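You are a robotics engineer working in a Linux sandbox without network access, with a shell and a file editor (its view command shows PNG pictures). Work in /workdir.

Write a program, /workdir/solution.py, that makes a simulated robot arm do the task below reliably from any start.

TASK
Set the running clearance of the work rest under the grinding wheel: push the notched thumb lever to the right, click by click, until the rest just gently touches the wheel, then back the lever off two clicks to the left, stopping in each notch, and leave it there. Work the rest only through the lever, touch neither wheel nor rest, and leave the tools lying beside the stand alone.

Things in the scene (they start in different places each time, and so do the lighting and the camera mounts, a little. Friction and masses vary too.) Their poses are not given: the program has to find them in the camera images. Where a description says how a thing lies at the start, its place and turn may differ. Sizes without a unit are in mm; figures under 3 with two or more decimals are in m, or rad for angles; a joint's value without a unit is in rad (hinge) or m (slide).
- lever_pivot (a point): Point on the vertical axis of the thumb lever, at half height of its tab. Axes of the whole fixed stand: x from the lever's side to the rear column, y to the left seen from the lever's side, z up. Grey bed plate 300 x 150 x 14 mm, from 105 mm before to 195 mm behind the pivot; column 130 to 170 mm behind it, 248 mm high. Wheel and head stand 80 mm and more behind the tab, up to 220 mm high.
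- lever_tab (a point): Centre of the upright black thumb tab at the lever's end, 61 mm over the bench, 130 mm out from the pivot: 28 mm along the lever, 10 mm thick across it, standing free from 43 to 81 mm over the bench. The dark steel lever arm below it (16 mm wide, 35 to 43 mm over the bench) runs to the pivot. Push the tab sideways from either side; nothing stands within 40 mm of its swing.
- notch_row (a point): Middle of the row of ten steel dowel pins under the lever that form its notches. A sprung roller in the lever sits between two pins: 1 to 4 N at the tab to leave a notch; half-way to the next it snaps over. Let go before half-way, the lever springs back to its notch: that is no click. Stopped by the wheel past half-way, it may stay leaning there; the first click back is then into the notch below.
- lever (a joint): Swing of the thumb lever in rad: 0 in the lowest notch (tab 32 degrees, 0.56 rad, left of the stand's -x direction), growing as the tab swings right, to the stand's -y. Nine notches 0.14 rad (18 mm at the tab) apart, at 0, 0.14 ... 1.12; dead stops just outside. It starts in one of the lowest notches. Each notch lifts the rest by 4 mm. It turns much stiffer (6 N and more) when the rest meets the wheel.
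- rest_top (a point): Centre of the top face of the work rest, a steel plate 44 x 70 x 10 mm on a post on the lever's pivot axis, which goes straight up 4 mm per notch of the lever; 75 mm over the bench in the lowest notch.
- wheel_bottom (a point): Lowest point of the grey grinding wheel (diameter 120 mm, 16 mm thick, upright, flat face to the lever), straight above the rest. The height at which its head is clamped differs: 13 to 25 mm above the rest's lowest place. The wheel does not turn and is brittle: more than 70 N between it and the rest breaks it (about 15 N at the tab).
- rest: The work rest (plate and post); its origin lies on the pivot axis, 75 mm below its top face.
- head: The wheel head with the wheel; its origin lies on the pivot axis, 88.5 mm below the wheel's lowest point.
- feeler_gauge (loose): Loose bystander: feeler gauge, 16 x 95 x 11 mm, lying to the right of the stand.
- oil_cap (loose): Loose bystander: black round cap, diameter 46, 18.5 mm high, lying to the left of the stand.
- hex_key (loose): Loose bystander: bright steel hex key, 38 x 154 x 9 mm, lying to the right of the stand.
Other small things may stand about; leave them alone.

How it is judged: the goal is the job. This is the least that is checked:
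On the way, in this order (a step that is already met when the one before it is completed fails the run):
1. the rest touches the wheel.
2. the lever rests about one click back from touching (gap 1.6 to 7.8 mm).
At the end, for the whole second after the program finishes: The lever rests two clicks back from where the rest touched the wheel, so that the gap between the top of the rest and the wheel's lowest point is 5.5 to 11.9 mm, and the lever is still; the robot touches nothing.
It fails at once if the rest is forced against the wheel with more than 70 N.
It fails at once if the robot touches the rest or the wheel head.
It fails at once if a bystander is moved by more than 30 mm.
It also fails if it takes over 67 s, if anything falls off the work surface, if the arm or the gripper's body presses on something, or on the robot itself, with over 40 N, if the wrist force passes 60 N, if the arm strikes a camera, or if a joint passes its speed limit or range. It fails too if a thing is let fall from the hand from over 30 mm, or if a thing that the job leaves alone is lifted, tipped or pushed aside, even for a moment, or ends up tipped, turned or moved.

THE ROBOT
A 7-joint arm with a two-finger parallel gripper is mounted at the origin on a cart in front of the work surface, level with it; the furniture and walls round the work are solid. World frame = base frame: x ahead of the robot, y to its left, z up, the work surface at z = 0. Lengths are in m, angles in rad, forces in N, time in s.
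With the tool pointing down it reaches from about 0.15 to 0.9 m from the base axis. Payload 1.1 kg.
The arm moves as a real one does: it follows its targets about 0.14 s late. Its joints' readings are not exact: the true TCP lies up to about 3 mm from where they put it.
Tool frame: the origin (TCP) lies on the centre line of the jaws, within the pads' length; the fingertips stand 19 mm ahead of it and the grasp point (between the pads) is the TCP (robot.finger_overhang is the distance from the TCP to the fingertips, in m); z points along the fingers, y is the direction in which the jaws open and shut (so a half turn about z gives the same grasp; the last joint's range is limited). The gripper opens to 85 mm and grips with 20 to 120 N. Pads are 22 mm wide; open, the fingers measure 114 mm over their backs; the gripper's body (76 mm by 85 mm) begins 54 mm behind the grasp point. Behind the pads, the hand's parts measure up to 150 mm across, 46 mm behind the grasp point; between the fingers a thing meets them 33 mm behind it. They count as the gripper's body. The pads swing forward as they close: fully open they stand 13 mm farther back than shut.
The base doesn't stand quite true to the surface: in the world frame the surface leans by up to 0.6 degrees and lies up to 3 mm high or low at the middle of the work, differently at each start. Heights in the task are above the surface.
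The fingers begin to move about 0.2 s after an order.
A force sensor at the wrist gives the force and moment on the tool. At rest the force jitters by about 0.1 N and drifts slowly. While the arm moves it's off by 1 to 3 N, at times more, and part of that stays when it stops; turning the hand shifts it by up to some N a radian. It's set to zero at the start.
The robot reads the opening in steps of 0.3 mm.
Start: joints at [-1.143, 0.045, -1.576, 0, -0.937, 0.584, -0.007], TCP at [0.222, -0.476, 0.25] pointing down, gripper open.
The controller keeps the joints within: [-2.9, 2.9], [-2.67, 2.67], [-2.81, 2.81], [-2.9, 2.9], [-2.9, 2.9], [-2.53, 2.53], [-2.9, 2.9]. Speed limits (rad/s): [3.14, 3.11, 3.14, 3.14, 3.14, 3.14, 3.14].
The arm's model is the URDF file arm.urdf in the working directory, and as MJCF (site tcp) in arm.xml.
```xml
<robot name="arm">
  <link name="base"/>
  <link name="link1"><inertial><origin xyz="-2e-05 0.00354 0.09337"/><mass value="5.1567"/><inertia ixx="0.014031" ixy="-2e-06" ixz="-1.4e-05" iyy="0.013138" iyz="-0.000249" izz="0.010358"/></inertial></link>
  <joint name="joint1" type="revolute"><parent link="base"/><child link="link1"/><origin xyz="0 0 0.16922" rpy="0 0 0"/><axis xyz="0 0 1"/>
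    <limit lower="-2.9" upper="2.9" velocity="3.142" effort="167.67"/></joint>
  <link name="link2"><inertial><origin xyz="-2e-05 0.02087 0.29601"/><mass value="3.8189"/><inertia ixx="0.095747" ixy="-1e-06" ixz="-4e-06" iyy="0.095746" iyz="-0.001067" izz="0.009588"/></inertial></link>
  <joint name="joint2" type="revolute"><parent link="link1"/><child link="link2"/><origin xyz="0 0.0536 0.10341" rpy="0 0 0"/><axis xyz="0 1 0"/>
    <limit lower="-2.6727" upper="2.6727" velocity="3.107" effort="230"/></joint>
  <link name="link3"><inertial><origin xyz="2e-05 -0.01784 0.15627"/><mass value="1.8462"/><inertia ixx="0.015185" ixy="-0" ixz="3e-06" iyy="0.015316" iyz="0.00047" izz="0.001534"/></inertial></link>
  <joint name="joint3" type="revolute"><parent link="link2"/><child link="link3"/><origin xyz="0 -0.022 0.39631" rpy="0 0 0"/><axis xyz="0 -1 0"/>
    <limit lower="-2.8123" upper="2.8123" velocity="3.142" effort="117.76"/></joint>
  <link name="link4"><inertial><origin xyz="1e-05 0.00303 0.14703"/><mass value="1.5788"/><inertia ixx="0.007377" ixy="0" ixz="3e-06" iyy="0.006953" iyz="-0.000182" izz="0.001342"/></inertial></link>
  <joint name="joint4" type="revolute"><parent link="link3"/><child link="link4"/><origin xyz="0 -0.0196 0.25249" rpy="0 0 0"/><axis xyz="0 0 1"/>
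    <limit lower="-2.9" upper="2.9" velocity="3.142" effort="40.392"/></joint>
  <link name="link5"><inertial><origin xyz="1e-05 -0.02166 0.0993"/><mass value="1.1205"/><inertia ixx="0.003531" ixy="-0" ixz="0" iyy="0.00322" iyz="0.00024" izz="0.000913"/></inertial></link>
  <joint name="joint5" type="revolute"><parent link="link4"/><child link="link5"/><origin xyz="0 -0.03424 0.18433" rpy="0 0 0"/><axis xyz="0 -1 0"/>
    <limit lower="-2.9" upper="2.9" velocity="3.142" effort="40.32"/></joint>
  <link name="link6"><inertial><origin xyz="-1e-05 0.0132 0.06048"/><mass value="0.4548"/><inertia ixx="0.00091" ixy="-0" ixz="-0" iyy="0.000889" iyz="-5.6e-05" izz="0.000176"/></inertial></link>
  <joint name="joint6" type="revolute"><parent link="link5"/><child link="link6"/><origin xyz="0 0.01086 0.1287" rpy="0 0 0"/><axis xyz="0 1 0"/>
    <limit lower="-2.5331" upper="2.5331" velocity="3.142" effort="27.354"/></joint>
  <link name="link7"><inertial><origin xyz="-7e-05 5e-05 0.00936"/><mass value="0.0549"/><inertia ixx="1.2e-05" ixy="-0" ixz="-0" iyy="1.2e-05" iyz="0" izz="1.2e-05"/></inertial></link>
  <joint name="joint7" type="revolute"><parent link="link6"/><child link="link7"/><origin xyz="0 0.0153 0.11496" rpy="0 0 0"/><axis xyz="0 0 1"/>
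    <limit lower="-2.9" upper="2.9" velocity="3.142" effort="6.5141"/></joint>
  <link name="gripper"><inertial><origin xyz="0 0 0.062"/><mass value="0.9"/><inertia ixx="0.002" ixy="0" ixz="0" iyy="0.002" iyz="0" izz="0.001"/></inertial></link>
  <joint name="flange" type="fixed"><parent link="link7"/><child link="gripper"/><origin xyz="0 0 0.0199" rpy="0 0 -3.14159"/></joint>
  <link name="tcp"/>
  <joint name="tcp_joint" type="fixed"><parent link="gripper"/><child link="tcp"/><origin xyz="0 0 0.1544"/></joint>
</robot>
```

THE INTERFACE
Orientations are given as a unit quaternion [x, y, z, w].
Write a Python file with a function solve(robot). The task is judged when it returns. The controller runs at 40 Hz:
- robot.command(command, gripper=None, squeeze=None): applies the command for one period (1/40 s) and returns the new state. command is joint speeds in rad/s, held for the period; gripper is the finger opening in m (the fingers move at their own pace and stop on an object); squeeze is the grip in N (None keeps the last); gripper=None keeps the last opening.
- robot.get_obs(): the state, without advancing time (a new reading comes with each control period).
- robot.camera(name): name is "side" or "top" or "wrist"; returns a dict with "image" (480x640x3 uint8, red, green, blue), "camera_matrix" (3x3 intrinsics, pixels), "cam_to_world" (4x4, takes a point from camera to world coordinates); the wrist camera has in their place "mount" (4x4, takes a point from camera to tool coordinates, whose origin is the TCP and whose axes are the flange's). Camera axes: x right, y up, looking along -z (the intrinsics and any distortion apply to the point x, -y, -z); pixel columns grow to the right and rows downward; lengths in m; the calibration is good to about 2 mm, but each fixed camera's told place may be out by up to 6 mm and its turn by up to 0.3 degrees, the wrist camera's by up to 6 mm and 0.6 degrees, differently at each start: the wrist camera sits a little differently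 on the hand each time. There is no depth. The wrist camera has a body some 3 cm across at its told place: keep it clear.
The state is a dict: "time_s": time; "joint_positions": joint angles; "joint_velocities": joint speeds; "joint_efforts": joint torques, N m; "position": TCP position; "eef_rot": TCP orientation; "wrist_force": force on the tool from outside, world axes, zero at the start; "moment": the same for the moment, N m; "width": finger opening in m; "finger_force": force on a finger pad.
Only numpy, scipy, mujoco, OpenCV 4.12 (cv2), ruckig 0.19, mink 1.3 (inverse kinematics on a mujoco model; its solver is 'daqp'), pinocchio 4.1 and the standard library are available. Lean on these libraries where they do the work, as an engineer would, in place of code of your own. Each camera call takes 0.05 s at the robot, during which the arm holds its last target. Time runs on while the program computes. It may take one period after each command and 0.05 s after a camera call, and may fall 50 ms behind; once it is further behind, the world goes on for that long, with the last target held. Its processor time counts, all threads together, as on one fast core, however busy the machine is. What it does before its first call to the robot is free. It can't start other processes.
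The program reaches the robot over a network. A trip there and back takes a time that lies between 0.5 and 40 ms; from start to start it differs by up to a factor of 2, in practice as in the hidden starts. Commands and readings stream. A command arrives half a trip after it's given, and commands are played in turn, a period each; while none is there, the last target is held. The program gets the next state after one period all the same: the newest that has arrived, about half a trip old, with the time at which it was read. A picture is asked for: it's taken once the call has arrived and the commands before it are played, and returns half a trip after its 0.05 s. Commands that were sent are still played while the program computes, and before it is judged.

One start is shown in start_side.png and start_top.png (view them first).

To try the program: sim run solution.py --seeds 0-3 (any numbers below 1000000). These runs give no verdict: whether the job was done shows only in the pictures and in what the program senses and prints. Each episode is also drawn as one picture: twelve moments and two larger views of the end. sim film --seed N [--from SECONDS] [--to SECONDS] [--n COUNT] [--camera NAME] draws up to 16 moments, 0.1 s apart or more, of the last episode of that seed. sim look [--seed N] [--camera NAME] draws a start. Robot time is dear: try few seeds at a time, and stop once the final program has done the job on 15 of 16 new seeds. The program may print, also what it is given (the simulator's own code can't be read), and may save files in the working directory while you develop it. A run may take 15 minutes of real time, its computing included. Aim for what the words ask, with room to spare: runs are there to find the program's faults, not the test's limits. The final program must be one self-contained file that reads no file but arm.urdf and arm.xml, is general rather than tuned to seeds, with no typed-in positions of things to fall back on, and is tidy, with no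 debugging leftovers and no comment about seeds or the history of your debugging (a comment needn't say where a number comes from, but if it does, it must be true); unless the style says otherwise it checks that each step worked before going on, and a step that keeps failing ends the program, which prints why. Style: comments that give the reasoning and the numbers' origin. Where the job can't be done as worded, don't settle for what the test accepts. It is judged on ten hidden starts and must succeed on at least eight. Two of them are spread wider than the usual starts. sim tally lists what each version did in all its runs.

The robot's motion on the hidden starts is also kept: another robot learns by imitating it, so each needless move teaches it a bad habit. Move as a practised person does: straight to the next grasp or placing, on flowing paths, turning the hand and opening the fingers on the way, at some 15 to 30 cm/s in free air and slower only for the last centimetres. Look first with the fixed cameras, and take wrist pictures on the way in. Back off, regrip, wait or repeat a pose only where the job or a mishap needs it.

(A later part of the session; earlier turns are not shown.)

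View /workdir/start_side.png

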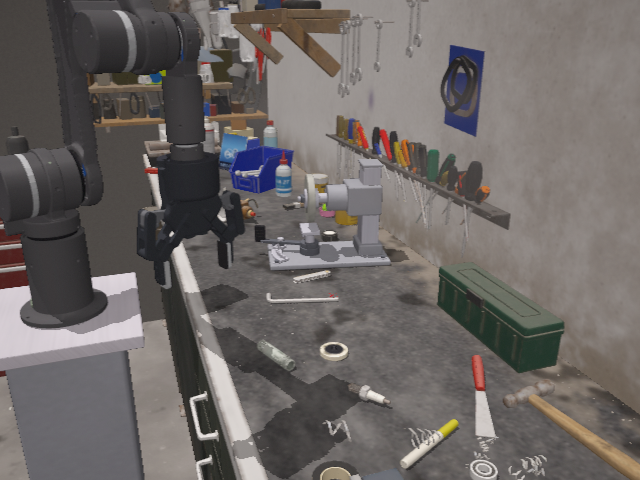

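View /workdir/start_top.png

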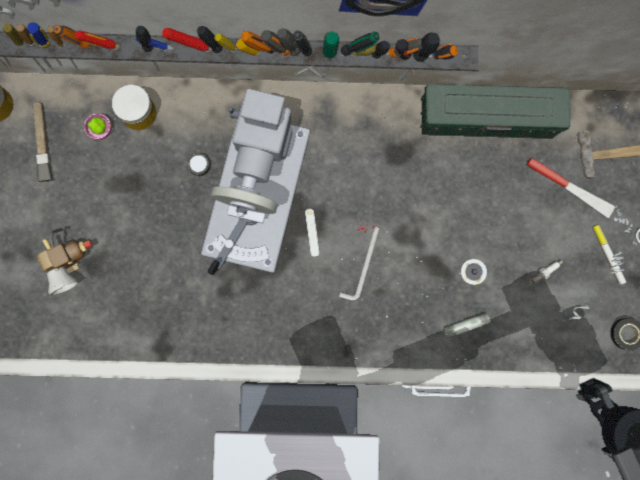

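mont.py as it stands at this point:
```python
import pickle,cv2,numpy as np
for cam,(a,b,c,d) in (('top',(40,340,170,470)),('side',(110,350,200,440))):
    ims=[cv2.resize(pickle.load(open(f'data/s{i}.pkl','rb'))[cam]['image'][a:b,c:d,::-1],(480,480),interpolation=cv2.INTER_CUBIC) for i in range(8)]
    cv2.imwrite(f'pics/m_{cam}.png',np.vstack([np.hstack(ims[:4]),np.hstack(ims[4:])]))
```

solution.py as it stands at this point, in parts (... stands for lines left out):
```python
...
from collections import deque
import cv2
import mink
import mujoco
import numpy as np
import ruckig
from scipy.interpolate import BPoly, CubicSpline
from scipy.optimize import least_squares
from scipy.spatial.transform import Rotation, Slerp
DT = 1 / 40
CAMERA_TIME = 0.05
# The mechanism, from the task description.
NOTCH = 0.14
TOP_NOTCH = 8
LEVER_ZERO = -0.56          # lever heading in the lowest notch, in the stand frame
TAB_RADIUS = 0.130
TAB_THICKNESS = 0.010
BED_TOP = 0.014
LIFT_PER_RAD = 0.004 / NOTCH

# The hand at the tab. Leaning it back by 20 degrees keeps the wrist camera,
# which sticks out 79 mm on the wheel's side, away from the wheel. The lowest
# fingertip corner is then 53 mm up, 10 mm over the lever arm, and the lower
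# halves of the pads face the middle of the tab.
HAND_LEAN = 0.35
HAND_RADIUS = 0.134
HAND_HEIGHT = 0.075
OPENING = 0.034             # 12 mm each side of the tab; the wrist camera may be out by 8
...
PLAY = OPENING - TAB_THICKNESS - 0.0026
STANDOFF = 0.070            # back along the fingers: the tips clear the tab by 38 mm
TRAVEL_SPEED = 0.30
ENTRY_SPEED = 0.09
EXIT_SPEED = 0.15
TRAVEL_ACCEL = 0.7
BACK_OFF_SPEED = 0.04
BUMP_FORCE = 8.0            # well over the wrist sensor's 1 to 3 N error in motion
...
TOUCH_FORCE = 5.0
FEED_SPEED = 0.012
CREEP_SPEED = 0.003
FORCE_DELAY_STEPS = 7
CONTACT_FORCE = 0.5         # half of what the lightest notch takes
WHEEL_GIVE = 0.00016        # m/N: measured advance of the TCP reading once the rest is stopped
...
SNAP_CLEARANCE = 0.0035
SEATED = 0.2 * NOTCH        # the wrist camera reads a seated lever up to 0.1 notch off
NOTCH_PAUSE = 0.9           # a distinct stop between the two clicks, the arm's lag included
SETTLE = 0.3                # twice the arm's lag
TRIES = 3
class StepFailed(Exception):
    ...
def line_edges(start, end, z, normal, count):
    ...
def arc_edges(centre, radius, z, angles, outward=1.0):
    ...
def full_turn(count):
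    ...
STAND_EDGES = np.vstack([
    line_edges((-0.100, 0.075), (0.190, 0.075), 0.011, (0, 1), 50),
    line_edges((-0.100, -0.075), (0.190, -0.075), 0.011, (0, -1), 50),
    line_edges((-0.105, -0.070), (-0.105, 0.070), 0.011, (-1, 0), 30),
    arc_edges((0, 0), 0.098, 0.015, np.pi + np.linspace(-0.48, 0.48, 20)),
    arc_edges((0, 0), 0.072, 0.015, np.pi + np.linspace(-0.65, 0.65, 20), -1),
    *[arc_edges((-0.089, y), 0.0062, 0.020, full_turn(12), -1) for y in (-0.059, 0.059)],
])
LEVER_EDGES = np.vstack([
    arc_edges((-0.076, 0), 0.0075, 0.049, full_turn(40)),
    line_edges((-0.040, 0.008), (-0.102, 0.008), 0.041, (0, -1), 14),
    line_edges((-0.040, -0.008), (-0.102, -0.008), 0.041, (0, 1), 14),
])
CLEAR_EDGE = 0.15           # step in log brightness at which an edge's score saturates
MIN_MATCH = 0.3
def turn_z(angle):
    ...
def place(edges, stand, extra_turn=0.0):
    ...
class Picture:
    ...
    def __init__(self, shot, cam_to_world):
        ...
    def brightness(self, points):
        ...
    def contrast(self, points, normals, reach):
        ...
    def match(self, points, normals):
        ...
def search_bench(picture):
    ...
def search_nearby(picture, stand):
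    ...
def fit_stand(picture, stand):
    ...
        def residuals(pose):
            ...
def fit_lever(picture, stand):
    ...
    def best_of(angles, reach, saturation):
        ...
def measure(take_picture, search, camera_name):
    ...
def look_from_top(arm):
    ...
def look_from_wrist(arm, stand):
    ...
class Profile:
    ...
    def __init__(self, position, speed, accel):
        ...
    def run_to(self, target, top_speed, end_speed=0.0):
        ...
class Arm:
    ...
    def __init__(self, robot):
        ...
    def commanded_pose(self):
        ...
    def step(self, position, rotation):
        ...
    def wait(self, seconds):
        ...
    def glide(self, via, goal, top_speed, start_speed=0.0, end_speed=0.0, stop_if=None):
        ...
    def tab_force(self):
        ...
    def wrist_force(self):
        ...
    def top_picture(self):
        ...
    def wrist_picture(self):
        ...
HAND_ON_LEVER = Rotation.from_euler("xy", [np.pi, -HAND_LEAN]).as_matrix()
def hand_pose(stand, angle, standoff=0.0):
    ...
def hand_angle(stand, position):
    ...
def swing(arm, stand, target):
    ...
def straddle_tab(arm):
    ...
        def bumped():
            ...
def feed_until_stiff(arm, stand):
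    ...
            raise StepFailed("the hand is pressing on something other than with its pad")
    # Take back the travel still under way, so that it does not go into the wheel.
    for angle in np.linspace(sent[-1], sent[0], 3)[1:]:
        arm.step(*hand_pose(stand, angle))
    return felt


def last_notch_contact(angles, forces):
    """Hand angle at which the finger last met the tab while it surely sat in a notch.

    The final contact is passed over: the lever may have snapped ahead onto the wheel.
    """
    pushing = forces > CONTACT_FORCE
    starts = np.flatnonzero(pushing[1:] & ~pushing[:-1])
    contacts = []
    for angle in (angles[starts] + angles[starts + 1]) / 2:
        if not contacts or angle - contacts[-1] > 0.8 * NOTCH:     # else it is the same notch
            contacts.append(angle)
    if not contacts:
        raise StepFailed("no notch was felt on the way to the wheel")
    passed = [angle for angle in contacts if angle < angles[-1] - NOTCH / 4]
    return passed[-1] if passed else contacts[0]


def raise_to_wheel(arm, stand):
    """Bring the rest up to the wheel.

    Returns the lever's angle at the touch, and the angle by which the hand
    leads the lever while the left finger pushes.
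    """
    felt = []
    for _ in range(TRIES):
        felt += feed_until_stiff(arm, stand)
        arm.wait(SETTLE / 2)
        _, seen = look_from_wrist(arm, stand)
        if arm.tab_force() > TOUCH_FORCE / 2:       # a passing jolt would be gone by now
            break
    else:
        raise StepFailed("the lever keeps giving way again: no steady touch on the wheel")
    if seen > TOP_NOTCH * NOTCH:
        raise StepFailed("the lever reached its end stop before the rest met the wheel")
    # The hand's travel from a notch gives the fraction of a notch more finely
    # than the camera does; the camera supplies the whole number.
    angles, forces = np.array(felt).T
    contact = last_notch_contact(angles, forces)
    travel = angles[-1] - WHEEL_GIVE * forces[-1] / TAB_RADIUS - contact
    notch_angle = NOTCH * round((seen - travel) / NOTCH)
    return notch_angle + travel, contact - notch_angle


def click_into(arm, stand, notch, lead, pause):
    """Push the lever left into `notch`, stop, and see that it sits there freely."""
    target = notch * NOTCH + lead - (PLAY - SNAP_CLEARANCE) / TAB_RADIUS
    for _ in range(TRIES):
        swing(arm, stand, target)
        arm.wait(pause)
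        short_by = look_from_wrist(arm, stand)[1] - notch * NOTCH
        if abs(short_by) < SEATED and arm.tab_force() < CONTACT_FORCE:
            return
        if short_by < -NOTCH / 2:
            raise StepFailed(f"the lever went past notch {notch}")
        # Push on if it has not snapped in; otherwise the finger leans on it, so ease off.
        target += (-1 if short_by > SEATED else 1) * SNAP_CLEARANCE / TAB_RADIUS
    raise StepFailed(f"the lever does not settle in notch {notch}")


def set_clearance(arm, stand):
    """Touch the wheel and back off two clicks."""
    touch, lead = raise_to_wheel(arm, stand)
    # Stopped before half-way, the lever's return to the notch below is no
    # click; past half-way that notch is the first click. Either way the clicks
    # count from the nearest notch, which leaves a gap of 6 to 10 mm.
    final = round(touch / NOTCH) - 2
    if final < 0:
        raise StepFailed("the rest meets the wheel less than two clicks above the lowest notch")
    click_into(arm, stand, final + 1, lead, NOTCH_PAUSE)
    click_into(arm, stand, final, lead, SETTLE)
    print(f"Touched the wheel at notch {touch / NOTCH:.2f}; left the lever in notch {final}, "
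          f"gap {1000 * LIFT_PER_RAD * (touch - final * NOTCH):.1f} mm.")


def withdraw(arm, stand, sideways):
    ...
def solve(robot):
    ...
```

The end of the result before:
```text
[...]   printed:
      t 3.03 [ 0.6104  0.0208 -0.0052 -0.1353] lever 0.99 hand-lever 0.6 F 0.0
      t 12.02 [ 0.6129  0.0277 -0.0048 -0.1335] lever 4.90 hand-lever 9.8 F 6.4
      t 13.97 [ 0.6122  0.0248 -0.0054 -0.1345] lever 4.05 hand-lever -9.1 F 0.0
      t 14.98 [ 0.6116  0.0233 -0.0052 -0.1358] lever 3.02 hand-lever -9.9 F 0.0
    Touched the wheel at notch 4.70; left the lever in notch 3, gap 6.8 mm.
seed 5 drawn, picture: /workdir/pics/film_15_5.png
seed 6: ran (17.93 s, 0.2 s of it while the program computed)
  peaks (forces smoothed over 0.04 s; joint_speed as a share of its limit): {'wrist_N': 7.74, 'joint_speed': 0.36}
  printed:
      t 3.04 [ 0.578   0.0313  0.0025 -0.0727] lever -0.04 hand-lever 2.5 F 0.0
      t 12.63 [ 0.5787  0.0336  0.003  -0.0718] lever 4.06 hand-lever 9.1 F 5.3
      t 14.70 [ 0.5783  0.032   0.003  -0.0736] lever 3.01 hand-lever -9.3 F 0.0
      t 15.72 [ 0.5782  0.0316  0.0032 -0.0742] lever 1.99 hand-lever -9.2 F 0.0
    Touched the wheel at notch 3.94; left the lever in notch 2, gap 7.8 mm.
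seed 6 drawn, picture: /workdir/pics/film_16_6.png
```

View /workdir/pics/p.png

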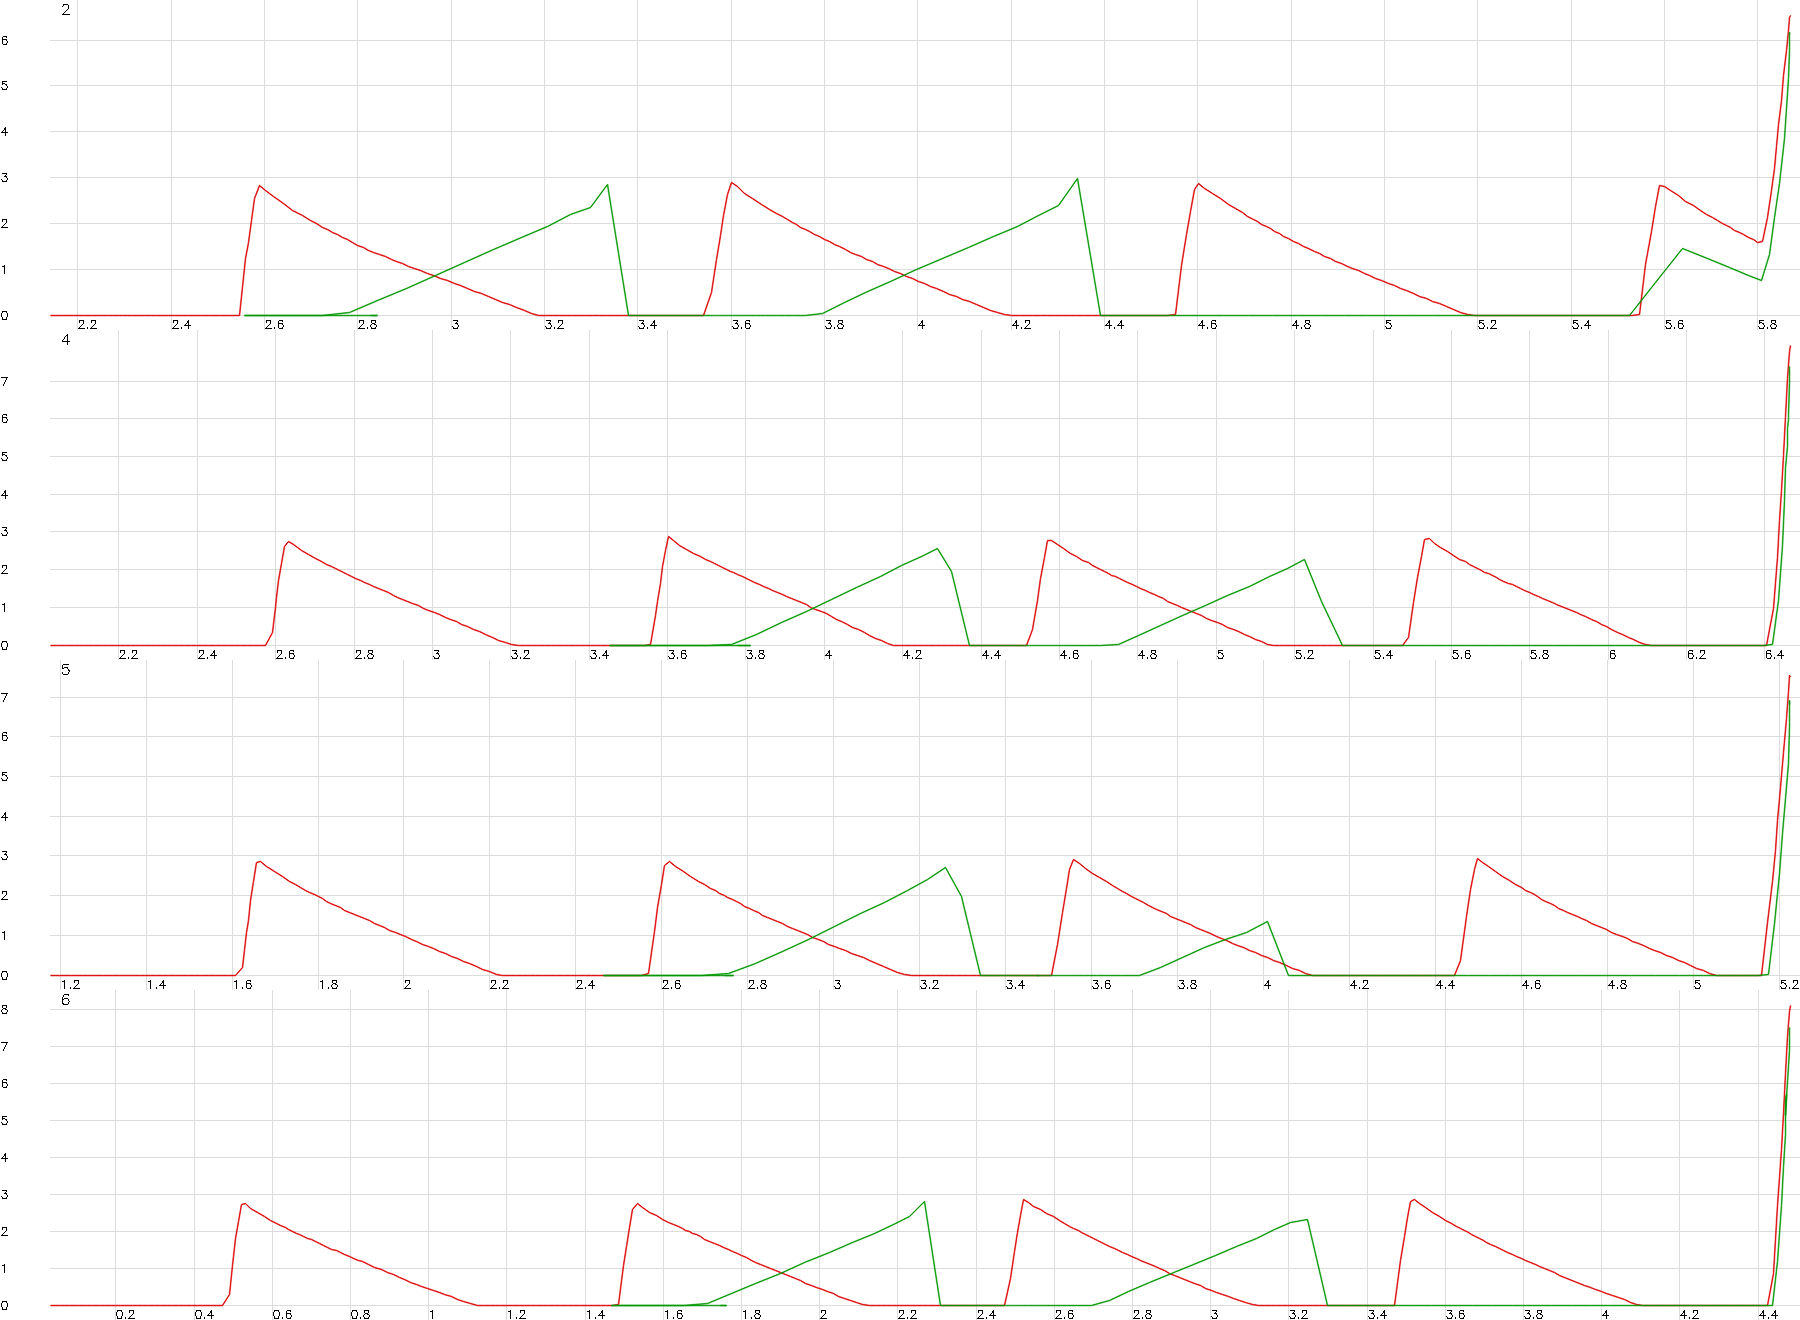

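```bash
cd /workdir; cat > ed.py <<'E'
s=open('solution.py').read()
def rep(a,b):
    global s
    assert s.count(a)==1,a
    s=s.replace(a,b)
rep('''def last_notch_contact(angles, forces):
    """Hand angle at which the finger last met the tab while it surely sat in a notch.

    The final contact is passed over: the lever may have snapped ahead onto the wheel.
''','''def notch_contacts(angles, forces):
    """Hand angles at which the finger met the tab while it surely sat in a notch.

    A contact just before the end is passed over: the lever may have snapped
    ahead onto the wheel.
''')
rep("    return passed[-1] if passed else contacts[0]\n","    return passed or contacts\n")
rep('''    Returns the lever's angle at the touch, and the angle by which the hand
    leads the lever while the left finger pushes.
''','''    Returns the lever's place at the touch, in notches, and a function that gives
    the hand angle at which the left finger meets the tab in a notch.
''')
a=s.index("    # The hand's travel from a notch");b=s.index('def click_into')
s=s[:a]+'''    angles, forces = np.array(felt).T
    contacts = notch_contacts(angles, forces)
    # A few mm of error in the pivot's place make the notches seem a few percent
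    # nearer or farther apart, so their pitch is taken as felt.
    pitch = np.diff(contacts).mean() if len(contacts) > 1 else NOTCH
    # The hand's travel from a notch gives the fraction of a notch more finely
    # than the camera does; the camera supplies the whole number.
    travel = (angles[-1] - WHEEL_GIVE * forces[-1] / TAB_RADIUS - contacts[-1]) / pitch
    last = round(seen / NOTCH - travel)
    return last + travel, lambda notch: contacts[-1] + (notch - last) * pitch


'''+s[b:]
rep("def click_into(arm, stand, notch, lead, pause):","def click_into(arm, stand, notch, left_contact, pause):")
rep("notch * NOTCH + lead - (PLAY","left_contact(notch) - (PLAY")
rep("touch, lead = ","touch, left_contact = ")
rep("round(touch / NOTCH) - 2","round(touch) - 2")
rep("final + 1, lead,","final + 1, left_contact,");rep("final, lead,","final, left_contact,")
rep("{touch / NOTCH:.2f}","{touch:.2f}");rep("LIFT_PER_RAD * (touch - final * NOTCH)","LIFT_PER_NOTCH * (touch - final)")
rep("LIFT_PER_RAD = 0.004 / NOTCH","LIFT_PER_NOTCH = 0.004")
open('solution.py','w').write(s)
E
python3 ed.py
cat > st.py <<'E'
from solution import *
import pickle,itertools
np.set_printoptions(precision=2,suppress=True)
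class R:
    def get_obs(s): return {'joint_positions':np.array([-1.143,.045,-1.576,0,-.937,.584,-.007])}
    def command(s,v,**k): s.v=max(s.v,abs(v).max());s.q.append(s.a.config.q);return s.get_obs()
for x,y,yaw in itertools.product((.49,.68),(-.2,.3),(-.55,.55)):
    r=R();r.v=0;r.q=[];a=r.a=Arm(r);st=np.array([x,y,0,yaw]);ab,ro=hand_pose(st,0,STANDOFF);cr=ab-.09*ro[:,2]
    a.glide([(a.commanded_pose()[0]+cr)/2,cr],(ab,ro),.3,end_speed=.09);a.glide([],hand_pose(st,0),.09,.09);swing(a,st,1.1)
    print(x,y,yaw,'v %.2f err %.2f'%(r.v,1e3*np.linalg.norm(a.commanded_pose()[0]-hand_pose(st,1.1)[0])),np.abs(r.q).max(0))
rng=np.random.default_rng(0);bad=0;n=0
for i in range(8):
    c=pickle.load(open(f'data/s{i}.pkl','rb'))['top'];p=Picture(c,c['cam_to_world']);s0=fit_stand(p,search_bench(p));l0=fit_lever(p,s0)
    for gain in (.35,1.5,1.9):
        d=dict(c,image=np.clip(c['image']*gain+rng.normal(0,4,c['image'].shape),0,255).astype('u1'));p=Picture(d,c['cam_to_world']);s=fit_stand(p,search_bench(p));l=fit_lever(p,s);n+=1
        if l is None or abs(s-s0)[:2].max()>.003 or abs(l-l0)>.04: print('top',i,gain,(s-s0)*1e3,l,l0)
worst=0
for i in (0,1,2,4,5,6,7):
    for nme,c,o,_ in pickle.load(open(f'data/r{i}.pkl','rb'))[1]:
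        if nme=='top': p=Picture(c,c['cam_to_world']);s0=fit_stand(p,search_bench(p));continue
        T=np.eye(4);T[:3,:3]=Rotation.from_quat(o['eef_rot']).as_matrix();T[:3,3]=o['position'];T=T@c['mount'];p=Picture(c,T);s0=fit_stand(p,search_nearby(p,s0));l0=fit_lever(p,s0)
        for gain in (.35,1,1,1.5):
            p=Picture(dict(c,image=np.clip(c['image']*float(gain)+rng.normal(0,4,c['image'].shape),0,255).astype('u1')),T)
            s=fit_stand(p,search_nearby(p,s0+rng.uniform(-1,1,4)*[.02,.02,.008,.04]));l=None if s is None else fit_lever(p,s);n+=1
            if l is None or abs(s-s0)[:2].max()>.002 or abs(l-l0)>.014: print('wrist',i,gain,s,s0,l,l0)
print(n)
E
python3 st.py
```

View /workdir/pics/film_15_5.png

```text
0.49 -0.2 -0.55 v 1.25 err 0.00 [1.14 0.43 2.36 0.39 1.   0.58 1.41]
0.49 -0.2 0.55 v 1.44 err 0.00 [1.14 0.51 2.31 0.4  1.   0.58 2.09]
0.49 0.3 -0.55 v 1.28 err 0.00 [1.14 0.57 2.16 0.4  1.13 0.71 2.16]
0.49 0.3 0.55 v 1.57 err 0.00 [1.14 0.82 2.28 0.36 1.19 0.58 1.14]
0.68 -0.2 -0.55 v 0.87 err 0.00 [1.14 0.32 1.97 0.38 0.96 0.58 1.36]
0.68 -0.2 0.55 v 0.82 err 0.00 [1.14 0.6  1.93 0.38 0.95 0.59 1.86]
0.68 0.3 -0.55 v 0.97 err 0.00 [1.14 0.75 1.94 0.38 1.04 0.83 1.94]
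0.68 0.3 0.55 v 0.95 err 0.00 [1.14 0.49 2.06 0.36 1.05 0.58 1.17]
top 0 1.9 [-1.44  0.67  2.98  2.62] None 0.304
top 1 1.9 [-0.59 -0.34  2.09 -4.1 ] None -0.0019999999999999983
top 3 1.9 [-1.35 -0.02  4.43  0.55] None 0.154
top 4 1.9 [-1.17 -0.03  3.84 -1.11] None 0.296
top 5 1.9 [ -0.8   -0.04   1.88 -12.99] None 0.14100000000000001
148
```

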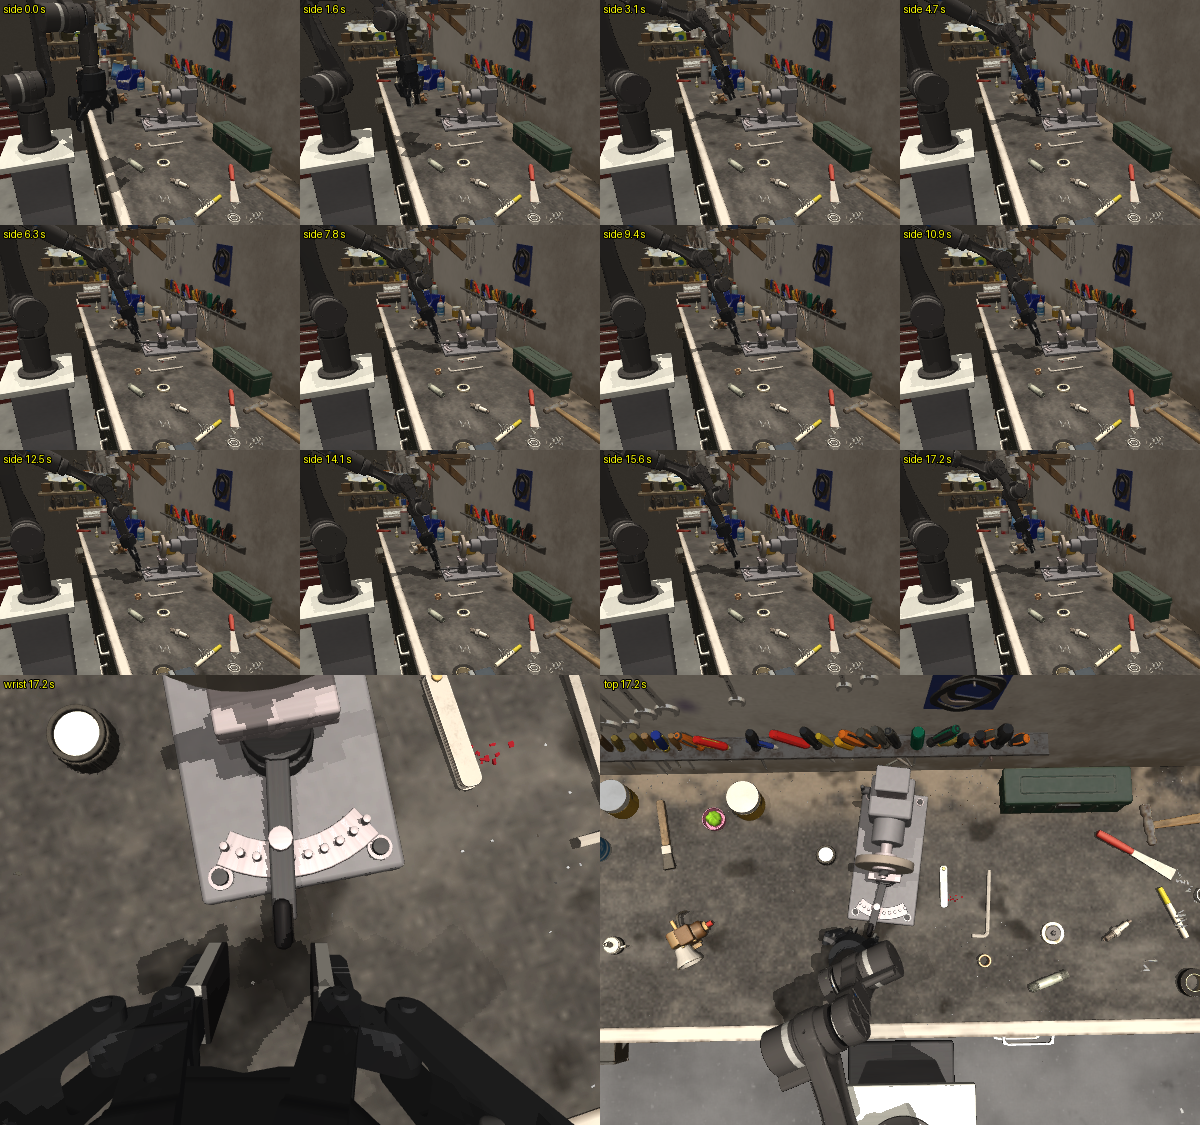

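```bash
cd /workdir; sim run solution.py --seeds 100-105
```

```text
seed 100: ran (16.19 s, 0.17 s of it while the program computed)
  peaks (forces smoothed over 0.04 s; joint_speed as a share of its limit): {'wrist_N': 8.3, 'joint_speed': 0.4}
  printed:
    Touched the wheel at notch 4.77; left the lever in notch 3, gap 7.1 mm.
seed 101: ran (16.7 s, 0.18 s of it while the program computed)
  peaks (forces smoothed over 0.04 s; joint_speed as a share of its limit): {'wrist_N': 6.6, 'joint_speed': 0.3}
  printed:
    Touched the wheel at notch 4.37; left the lever in notch 2, gap 9.5 mm.
seed 102: ran (13.81 s, 0.17 s of it while the program computed)
  peaks (forces smoothed over 0.04 s; joint_speed as a share of its limit): {'wrist_N': 7.81, 'joint_speed': 0.37}
  printed:
    Touched the wheel at notch 3.84; left the lever in notch 2, gap 7.4 mm.
seed 103: ran (15.09 s, 0.19 s of it while the program computed)
  peaks (forces smoothed over 0.04 s; joint_speed as a share of its limit): {'wrist_N': 7.16, 'joint_speed': 0.31}
  printed:
    Touched the wheel at notch 3.55; left the lever in notch 2, gap 6.2 mm.
seed 104: ran (17.07 s, 0.16 s of it while the program computed)
  peaks (forces smoothed over 0.04 s; joint_speed as a share of its limit): {'wrist_N': 7.62, 'joint_speed': 0.48}
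  printed:
    Touched the wheel at notch 4.09; left the lever in notch 2, gap 8.3 mm.
seed 105: ran (17.07 s, 0.13 s of it while the program computed)
  peaks (forces smoothed over 0.04 s; joint_speed as a share of its limit): {'wrist_N': 7.62, 'joint_speed': 0.39}
  printed:
    Touched the wheel at notch 4.75; left the lever in notch 3, gap 7.0 mm.
seed 100 drawn, picture: /workdir/pics/film_22_100.png
seed 101 drawn, picture: /workdir/pics/film_22_101.png
seed 102 drawn, picture: /workdir/pics/film_22_102.png
seed 103 drawn, picture: /workdir/pics/film_22_103.png
seed 104 drawn, picture: /workdir/pics/film_22_104.png
seed 105 drawn, picture: /workdir/pics/film_22_105.png
6 run
```

```bash
cd /workdir; sim film --seed 103 --from 9 --to 15 --n 16 --camera wrist; sim run solution.py --seeds 106-110 | grep -v drawn
```

```text
picture: /workdir/pics/part_0_103.png
seed 106: ran (14.76 s, 0.24 s of it while the program computed)
  peaks (forces smoothed over 0.04 s; joint_speed as a share of its limit): {'wrist_N': 6.98, 'joint_speed': 0.3}
  printed:
    Touched the wheel at notch 4.49; left the lever in notch 2, gap 10.0 mm.
seed 107: ran (16.55 s, 0.18 s of it while the program computed)
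  peaks (forces smoothed over 0.04 s; joint_speed as a share of its limit): {'wrist_N': 7.71, 'joint_speed': 0.42}
  printed:
    Touched the wheel at notch 4.24; left the lever in notch 2, gap 9.0 mm.
seed 108: ran (16.34 s, 0.17 s of it while the program computed)
  peaks (forces smoothed over 0.04 s; joint_speed as a share of its limit): {'wrist_N': 7.18, 'joint_speed': 0.41}
  printed:
    Touched the wheel at notch 3.98; left the lever in notch 2, gap 7.9 mm.
seed 109: ran (13.0 s, 0.16 s of it while the program computed)
  peaks (forces smoothed over 0.04 s; joint_speed as a share of its limit): {'wrist_N': 7.41, 'joint_speed': 0.33}
  printed:
    Touched the wheel at notch 3.76; left the lever in notch 2, gap 7.0 mm.
seed 110: ran (18.61 s, 0.19 s of it while the program computed)
  peaks (forces smoothed over 0.04 s; joint_speed as a share of its limit): {'wrist_N': 6.6, 'joint_speed': 0.35}
  printed:
    Touched the wheel at notch 5.35; left the lever in notch 3, gap 9.4 mm.
5 run
```

View /workdir/pics/part_0_103.png

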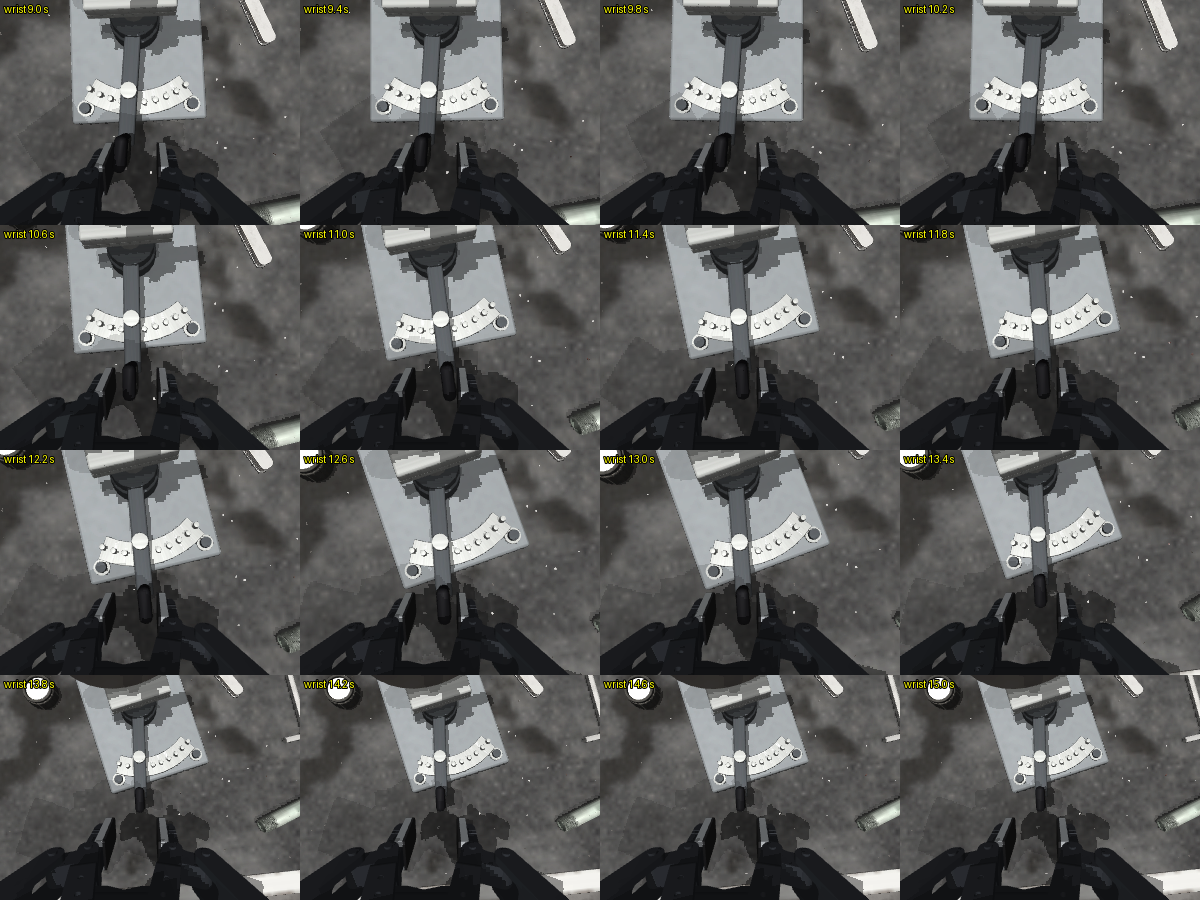

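```bash
cd /workdir; sim run solution.py --seeds 111-115 | grep -v drawn; sim tally
python3 - <<'E'
import cv2,glob,numpy as np
ims=[]
for s in range(100,116):
    im=cv2.imread(glob.glob(f'pics/film_*_{s}.png')[0])[675:1015,60:500].copy();cv2.putText(im,str(s),(5,330),0,.8,(0,255,255),2);ims.append(im)
cv2.imwrite('pics/ends.png',np.vstack([np.hstack(ims[i:i+4]) for i in range(0,16,4)]))
E
sed -n 1,80p solution.py
```

View /workdir/pics/ends.png

```text
seed 111: ran (17.67 s, 0.14 s of it while the program computed)
  peaks (forces smoothed over 0.04 s; joint_speed as a share of its limit): {'wrist_N': 6.79, 'joint_speed': 0.38}
  printed:
    Touched the wheel at notch 5.05; left the lever in notch 3, gap 8.2 mm.
seed 112: ran (20.92 s, 0.18 s of it while the program computed)
  peaks (forces smoothed over 0.04 s; joint_speed as a share of its limit): {'wrist_N': 7.03, 'joint_speed': 0.38}
  printed:
    Touched the wheel at notch 5.61; left the lever in notch 4, gap 6.5 mm.
seed 113: ran (16.32 s, 0.17 s of it while the program computed)
  peaks (forces smoothed over 0.04 s; joint_speed as a share of its limit): {'wrist_N': 7.12, 'joint_speed': 0.33}
  printed:
    Touched the wheel at notch 5.60; left the lever in notch 4, gap 6.4 mm.
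seed 114: ran (13.11 s, 0.14 s of it while the program computed)
  peaks (forces smoothed over 0.04 s; joint_speed as a share of its limit): {'wrist_N': 7.27, 'joint_speed': 0.31}
  printed:
    Touched the wheel at notch 3.61; left the lever in notch 2, gap 6.4 mm.
seed 115: ran (18.92 s, 0.16 s of it while the program computed)
  peaks (forces smoothed over 0.04 s; joint_speed as a share of its limit): {'wrist_N': 6.76, 'joint_speed': 0.42}
  printed:
    Touched the wheel at notch 5.75; left the lever in notch 4, gap 7.0 mm.
5 run
version 1, cap.py: 2 runs, on seeds 0-1; peak wrist force 0 N, highest fall 0 mm, largest shift of a thing to be left alone 0 mm
version 2, cap.py: 6 runs, on seeds 2-7; peak wrist force 0 N, highest fall 0 mm, largest shift of a thing to be left alone 0 mm
version 3, probe.py: 1 runs, on seeds 3; peak wrist force 13 N, highest fall 0 mm, largest shift of a thing to be left alone 0 mm
version 4, dbg.py: 3 runs, on seeds 0-1,7; peak wrist force 8 N, highest fall 0 mm, largest shift of a thing to be left alone 0 mm
version 5, dbg.py: 4 runs, on seeds 2,4-6; peak wrist force 8 N, highest fall 0 mm, largest shift of a thing to be left alone 0 mm
version 6, solution.py as it stands: 16 runs, on seeds 100-115; peak wrist force 8 N, highest fall 0 mm, largest shift of a thing to be left alone 0 mm
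"""Set the work rest's clearance under the grinding wheel with the thumb lever.

The top camera finds the stand and a wrist picture on the way in refines it.
The half-open fingers straddle the tab without gripping it: the left finger
pushes it up the notches, the right one brings it back, and the play between
them lets the lever snap into each notch by itself. The pad force tells where
the notches lie and when the rest meets the wheel; the wrist camera checks the
lever at every stop.

Units are m, rad, N and s. "Stand frame" has its origin on the bench under the
lever's pivot and the axes given in the task.
"""
from collections import deque

import cv2
import mink
import mujoco
import numpy as np
import ruckig
from scipy.interpolate import BPoly, CubicSpline
from scipy.optimize import least_squares
from scipy.spatial.transform import Rotation, Slerp

DT = 1 / 40
CAMERA_TIME = 0.05

# The mechanism, from the task description.
NOTCH = 0.14
TOP_NOTCH = 8
LEVER_ZERO = -0.56          # lever heading in the lowest notch, in the stand frame
TAB_RADIUS = 0.130
TAB_THICKNESS = 0.010
BED_TOP = 0.014
LIFT_PER_NOTCH = 0.004

# The hand at the tab. Leaning it back by 20 degrees keeps the wrist camera,
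# which sticks out 79 mm on the wheel's side, away from the wheel. The lowest
# fingertip corner is then 53 mm up, 10 mm over the lever arm, and the lower
# halves of the pads face the middle of the tab.
HAND_LEAN = 0.35
HAND_RADIUS = 0.134
HAND_HEIGHT = 0.075
OPENING = 0.034             # 12 mm each side of the tab; the wrist camera may be out by 8
# A pushing pad stands 5 degrees askew to the tab and meets it edge first,
# which was measured to take 2.6 mm off the play.
PLAY = OPENING - TAB_THICKNESS - 0.0026
STANDOFF = 0.070            # back along the fingers: the tips clear the tab by 38 mm

TRAVEL_SPEED = 0.30
ENTRY_SPEED = 0.09
EXIT_SPEED = 0.15
TRAVEL_ACCEL = 0.7
BACK_OFF_SPEED = 0.04
BUMP_FORCE = 8.0            # well over the wrist sensor's 1 to 3 N error in motion

# Feeling for the wheel. A notch takes at most 4 N, the wheel 6 N and more, and
# 15 N breaks it. Against the wheel the force was measured to rise by 2.4 N/mm,
# 0.17 s behind the commands, so at 12 mm/s about 5 N are already under way when
# contact begins. The feed therefore slows in step with the force it feels.
TOUCH_FORCE = 5.0
FEED_SPEED = 0.012
CREEP_SPEED = 0.003
FORCE_DELAY_STEPS = 7
CONTACT_FORCE = 0.5         # half of what the lightest notch takes
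WHEEL_GIVE = 0.00016        # m/N: measured advance of the TCP reading once the rest is stopped

# Backing off. With friction the lever was measured to snap over 7 mm before a
# notch, so a finger that stops 3.5 mm short has the most room either way.
SNAP_CLEARANCE = 0.0035
SEATED = 0.2 * NOTCH        # the wrist camera reads a seated lever up to 0.1 notch off
NOTCH_PAUSE = 0.9           # a distinct stop between the two clicks, the arm's lag included
SETTLE = 0.3                # twice the arm's lag
TRIES = 3


class StepFailed(Exception):
    """A step could not be completed; the message says why."""


# ---------------------------------------------------------------- vision
```

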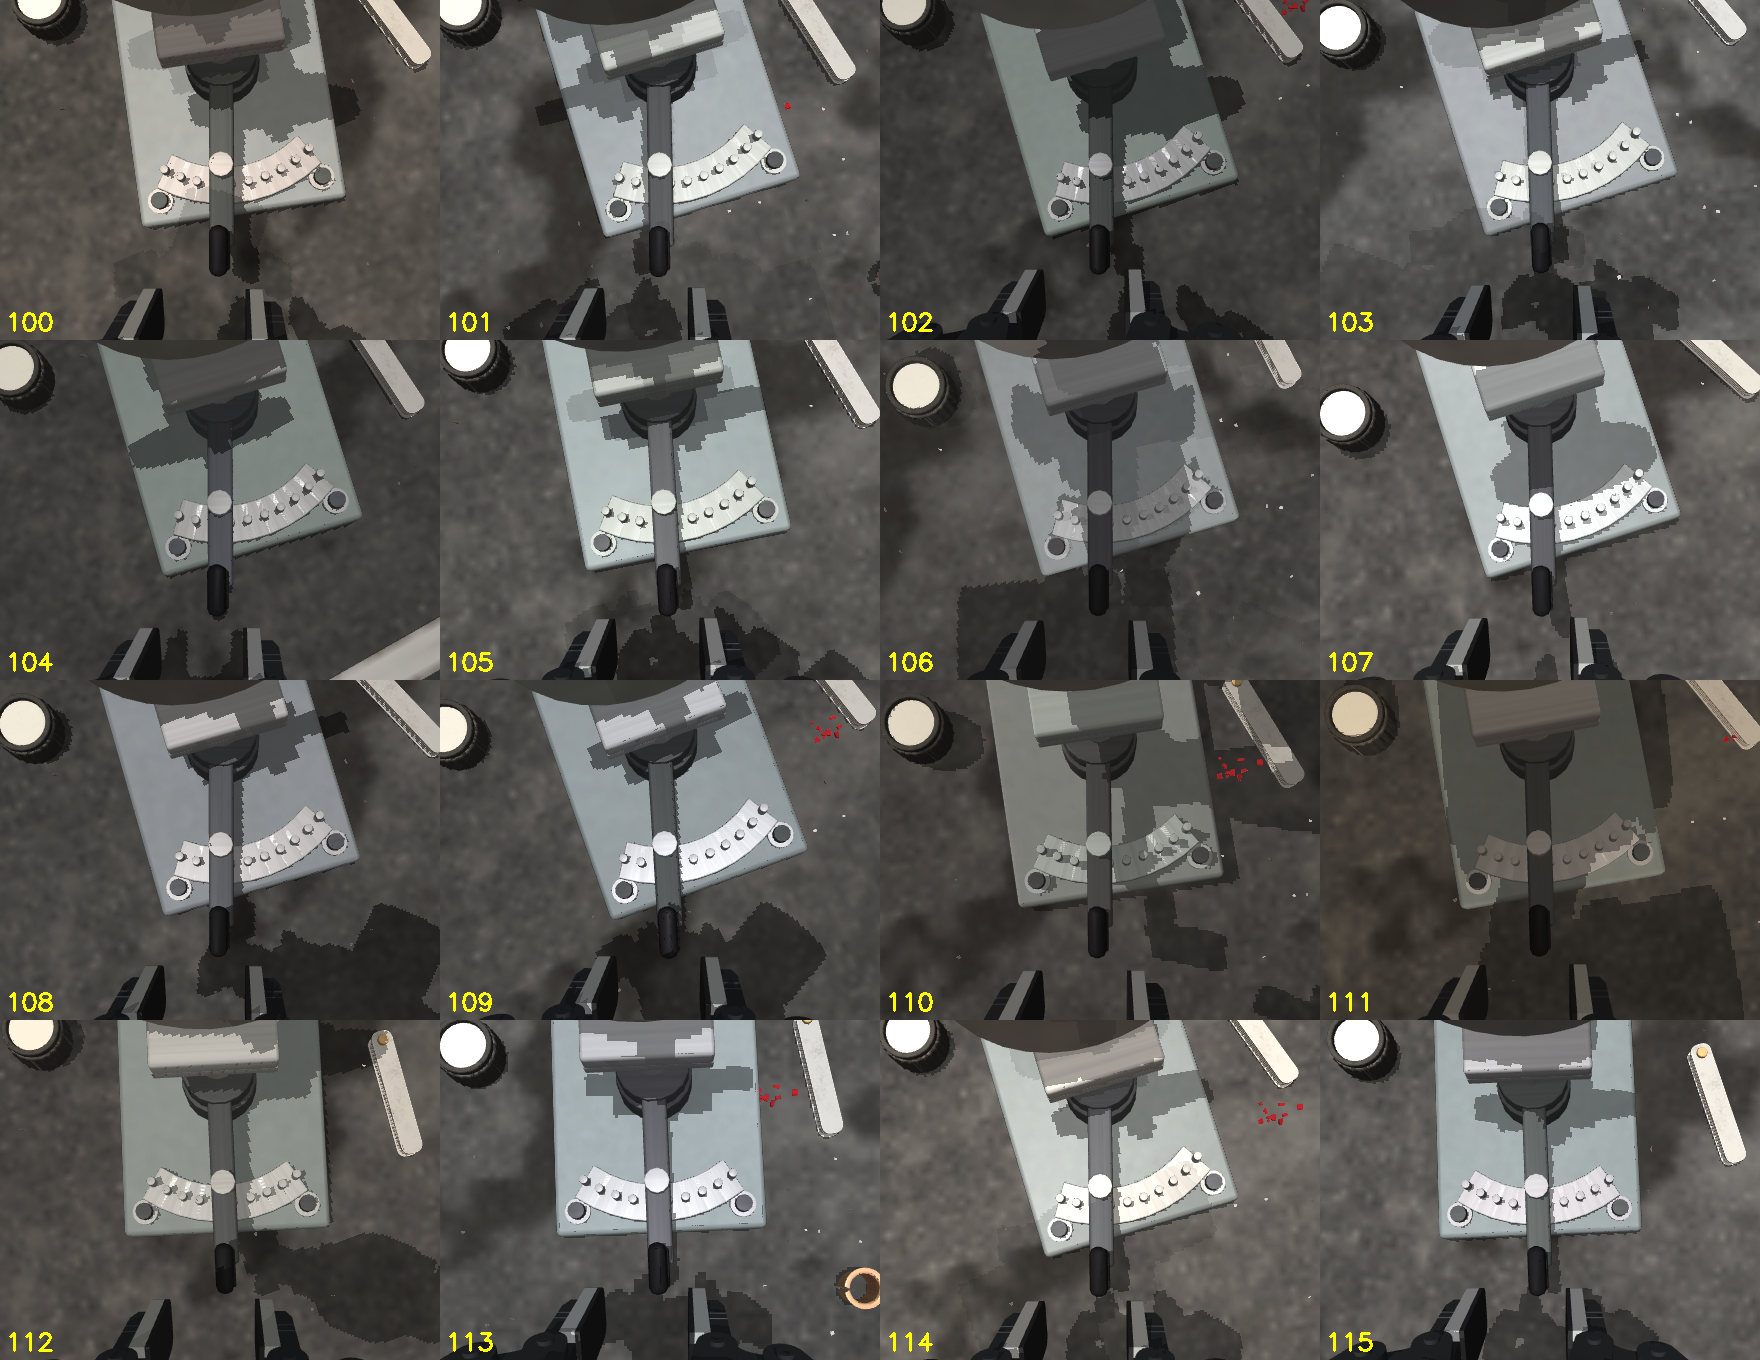

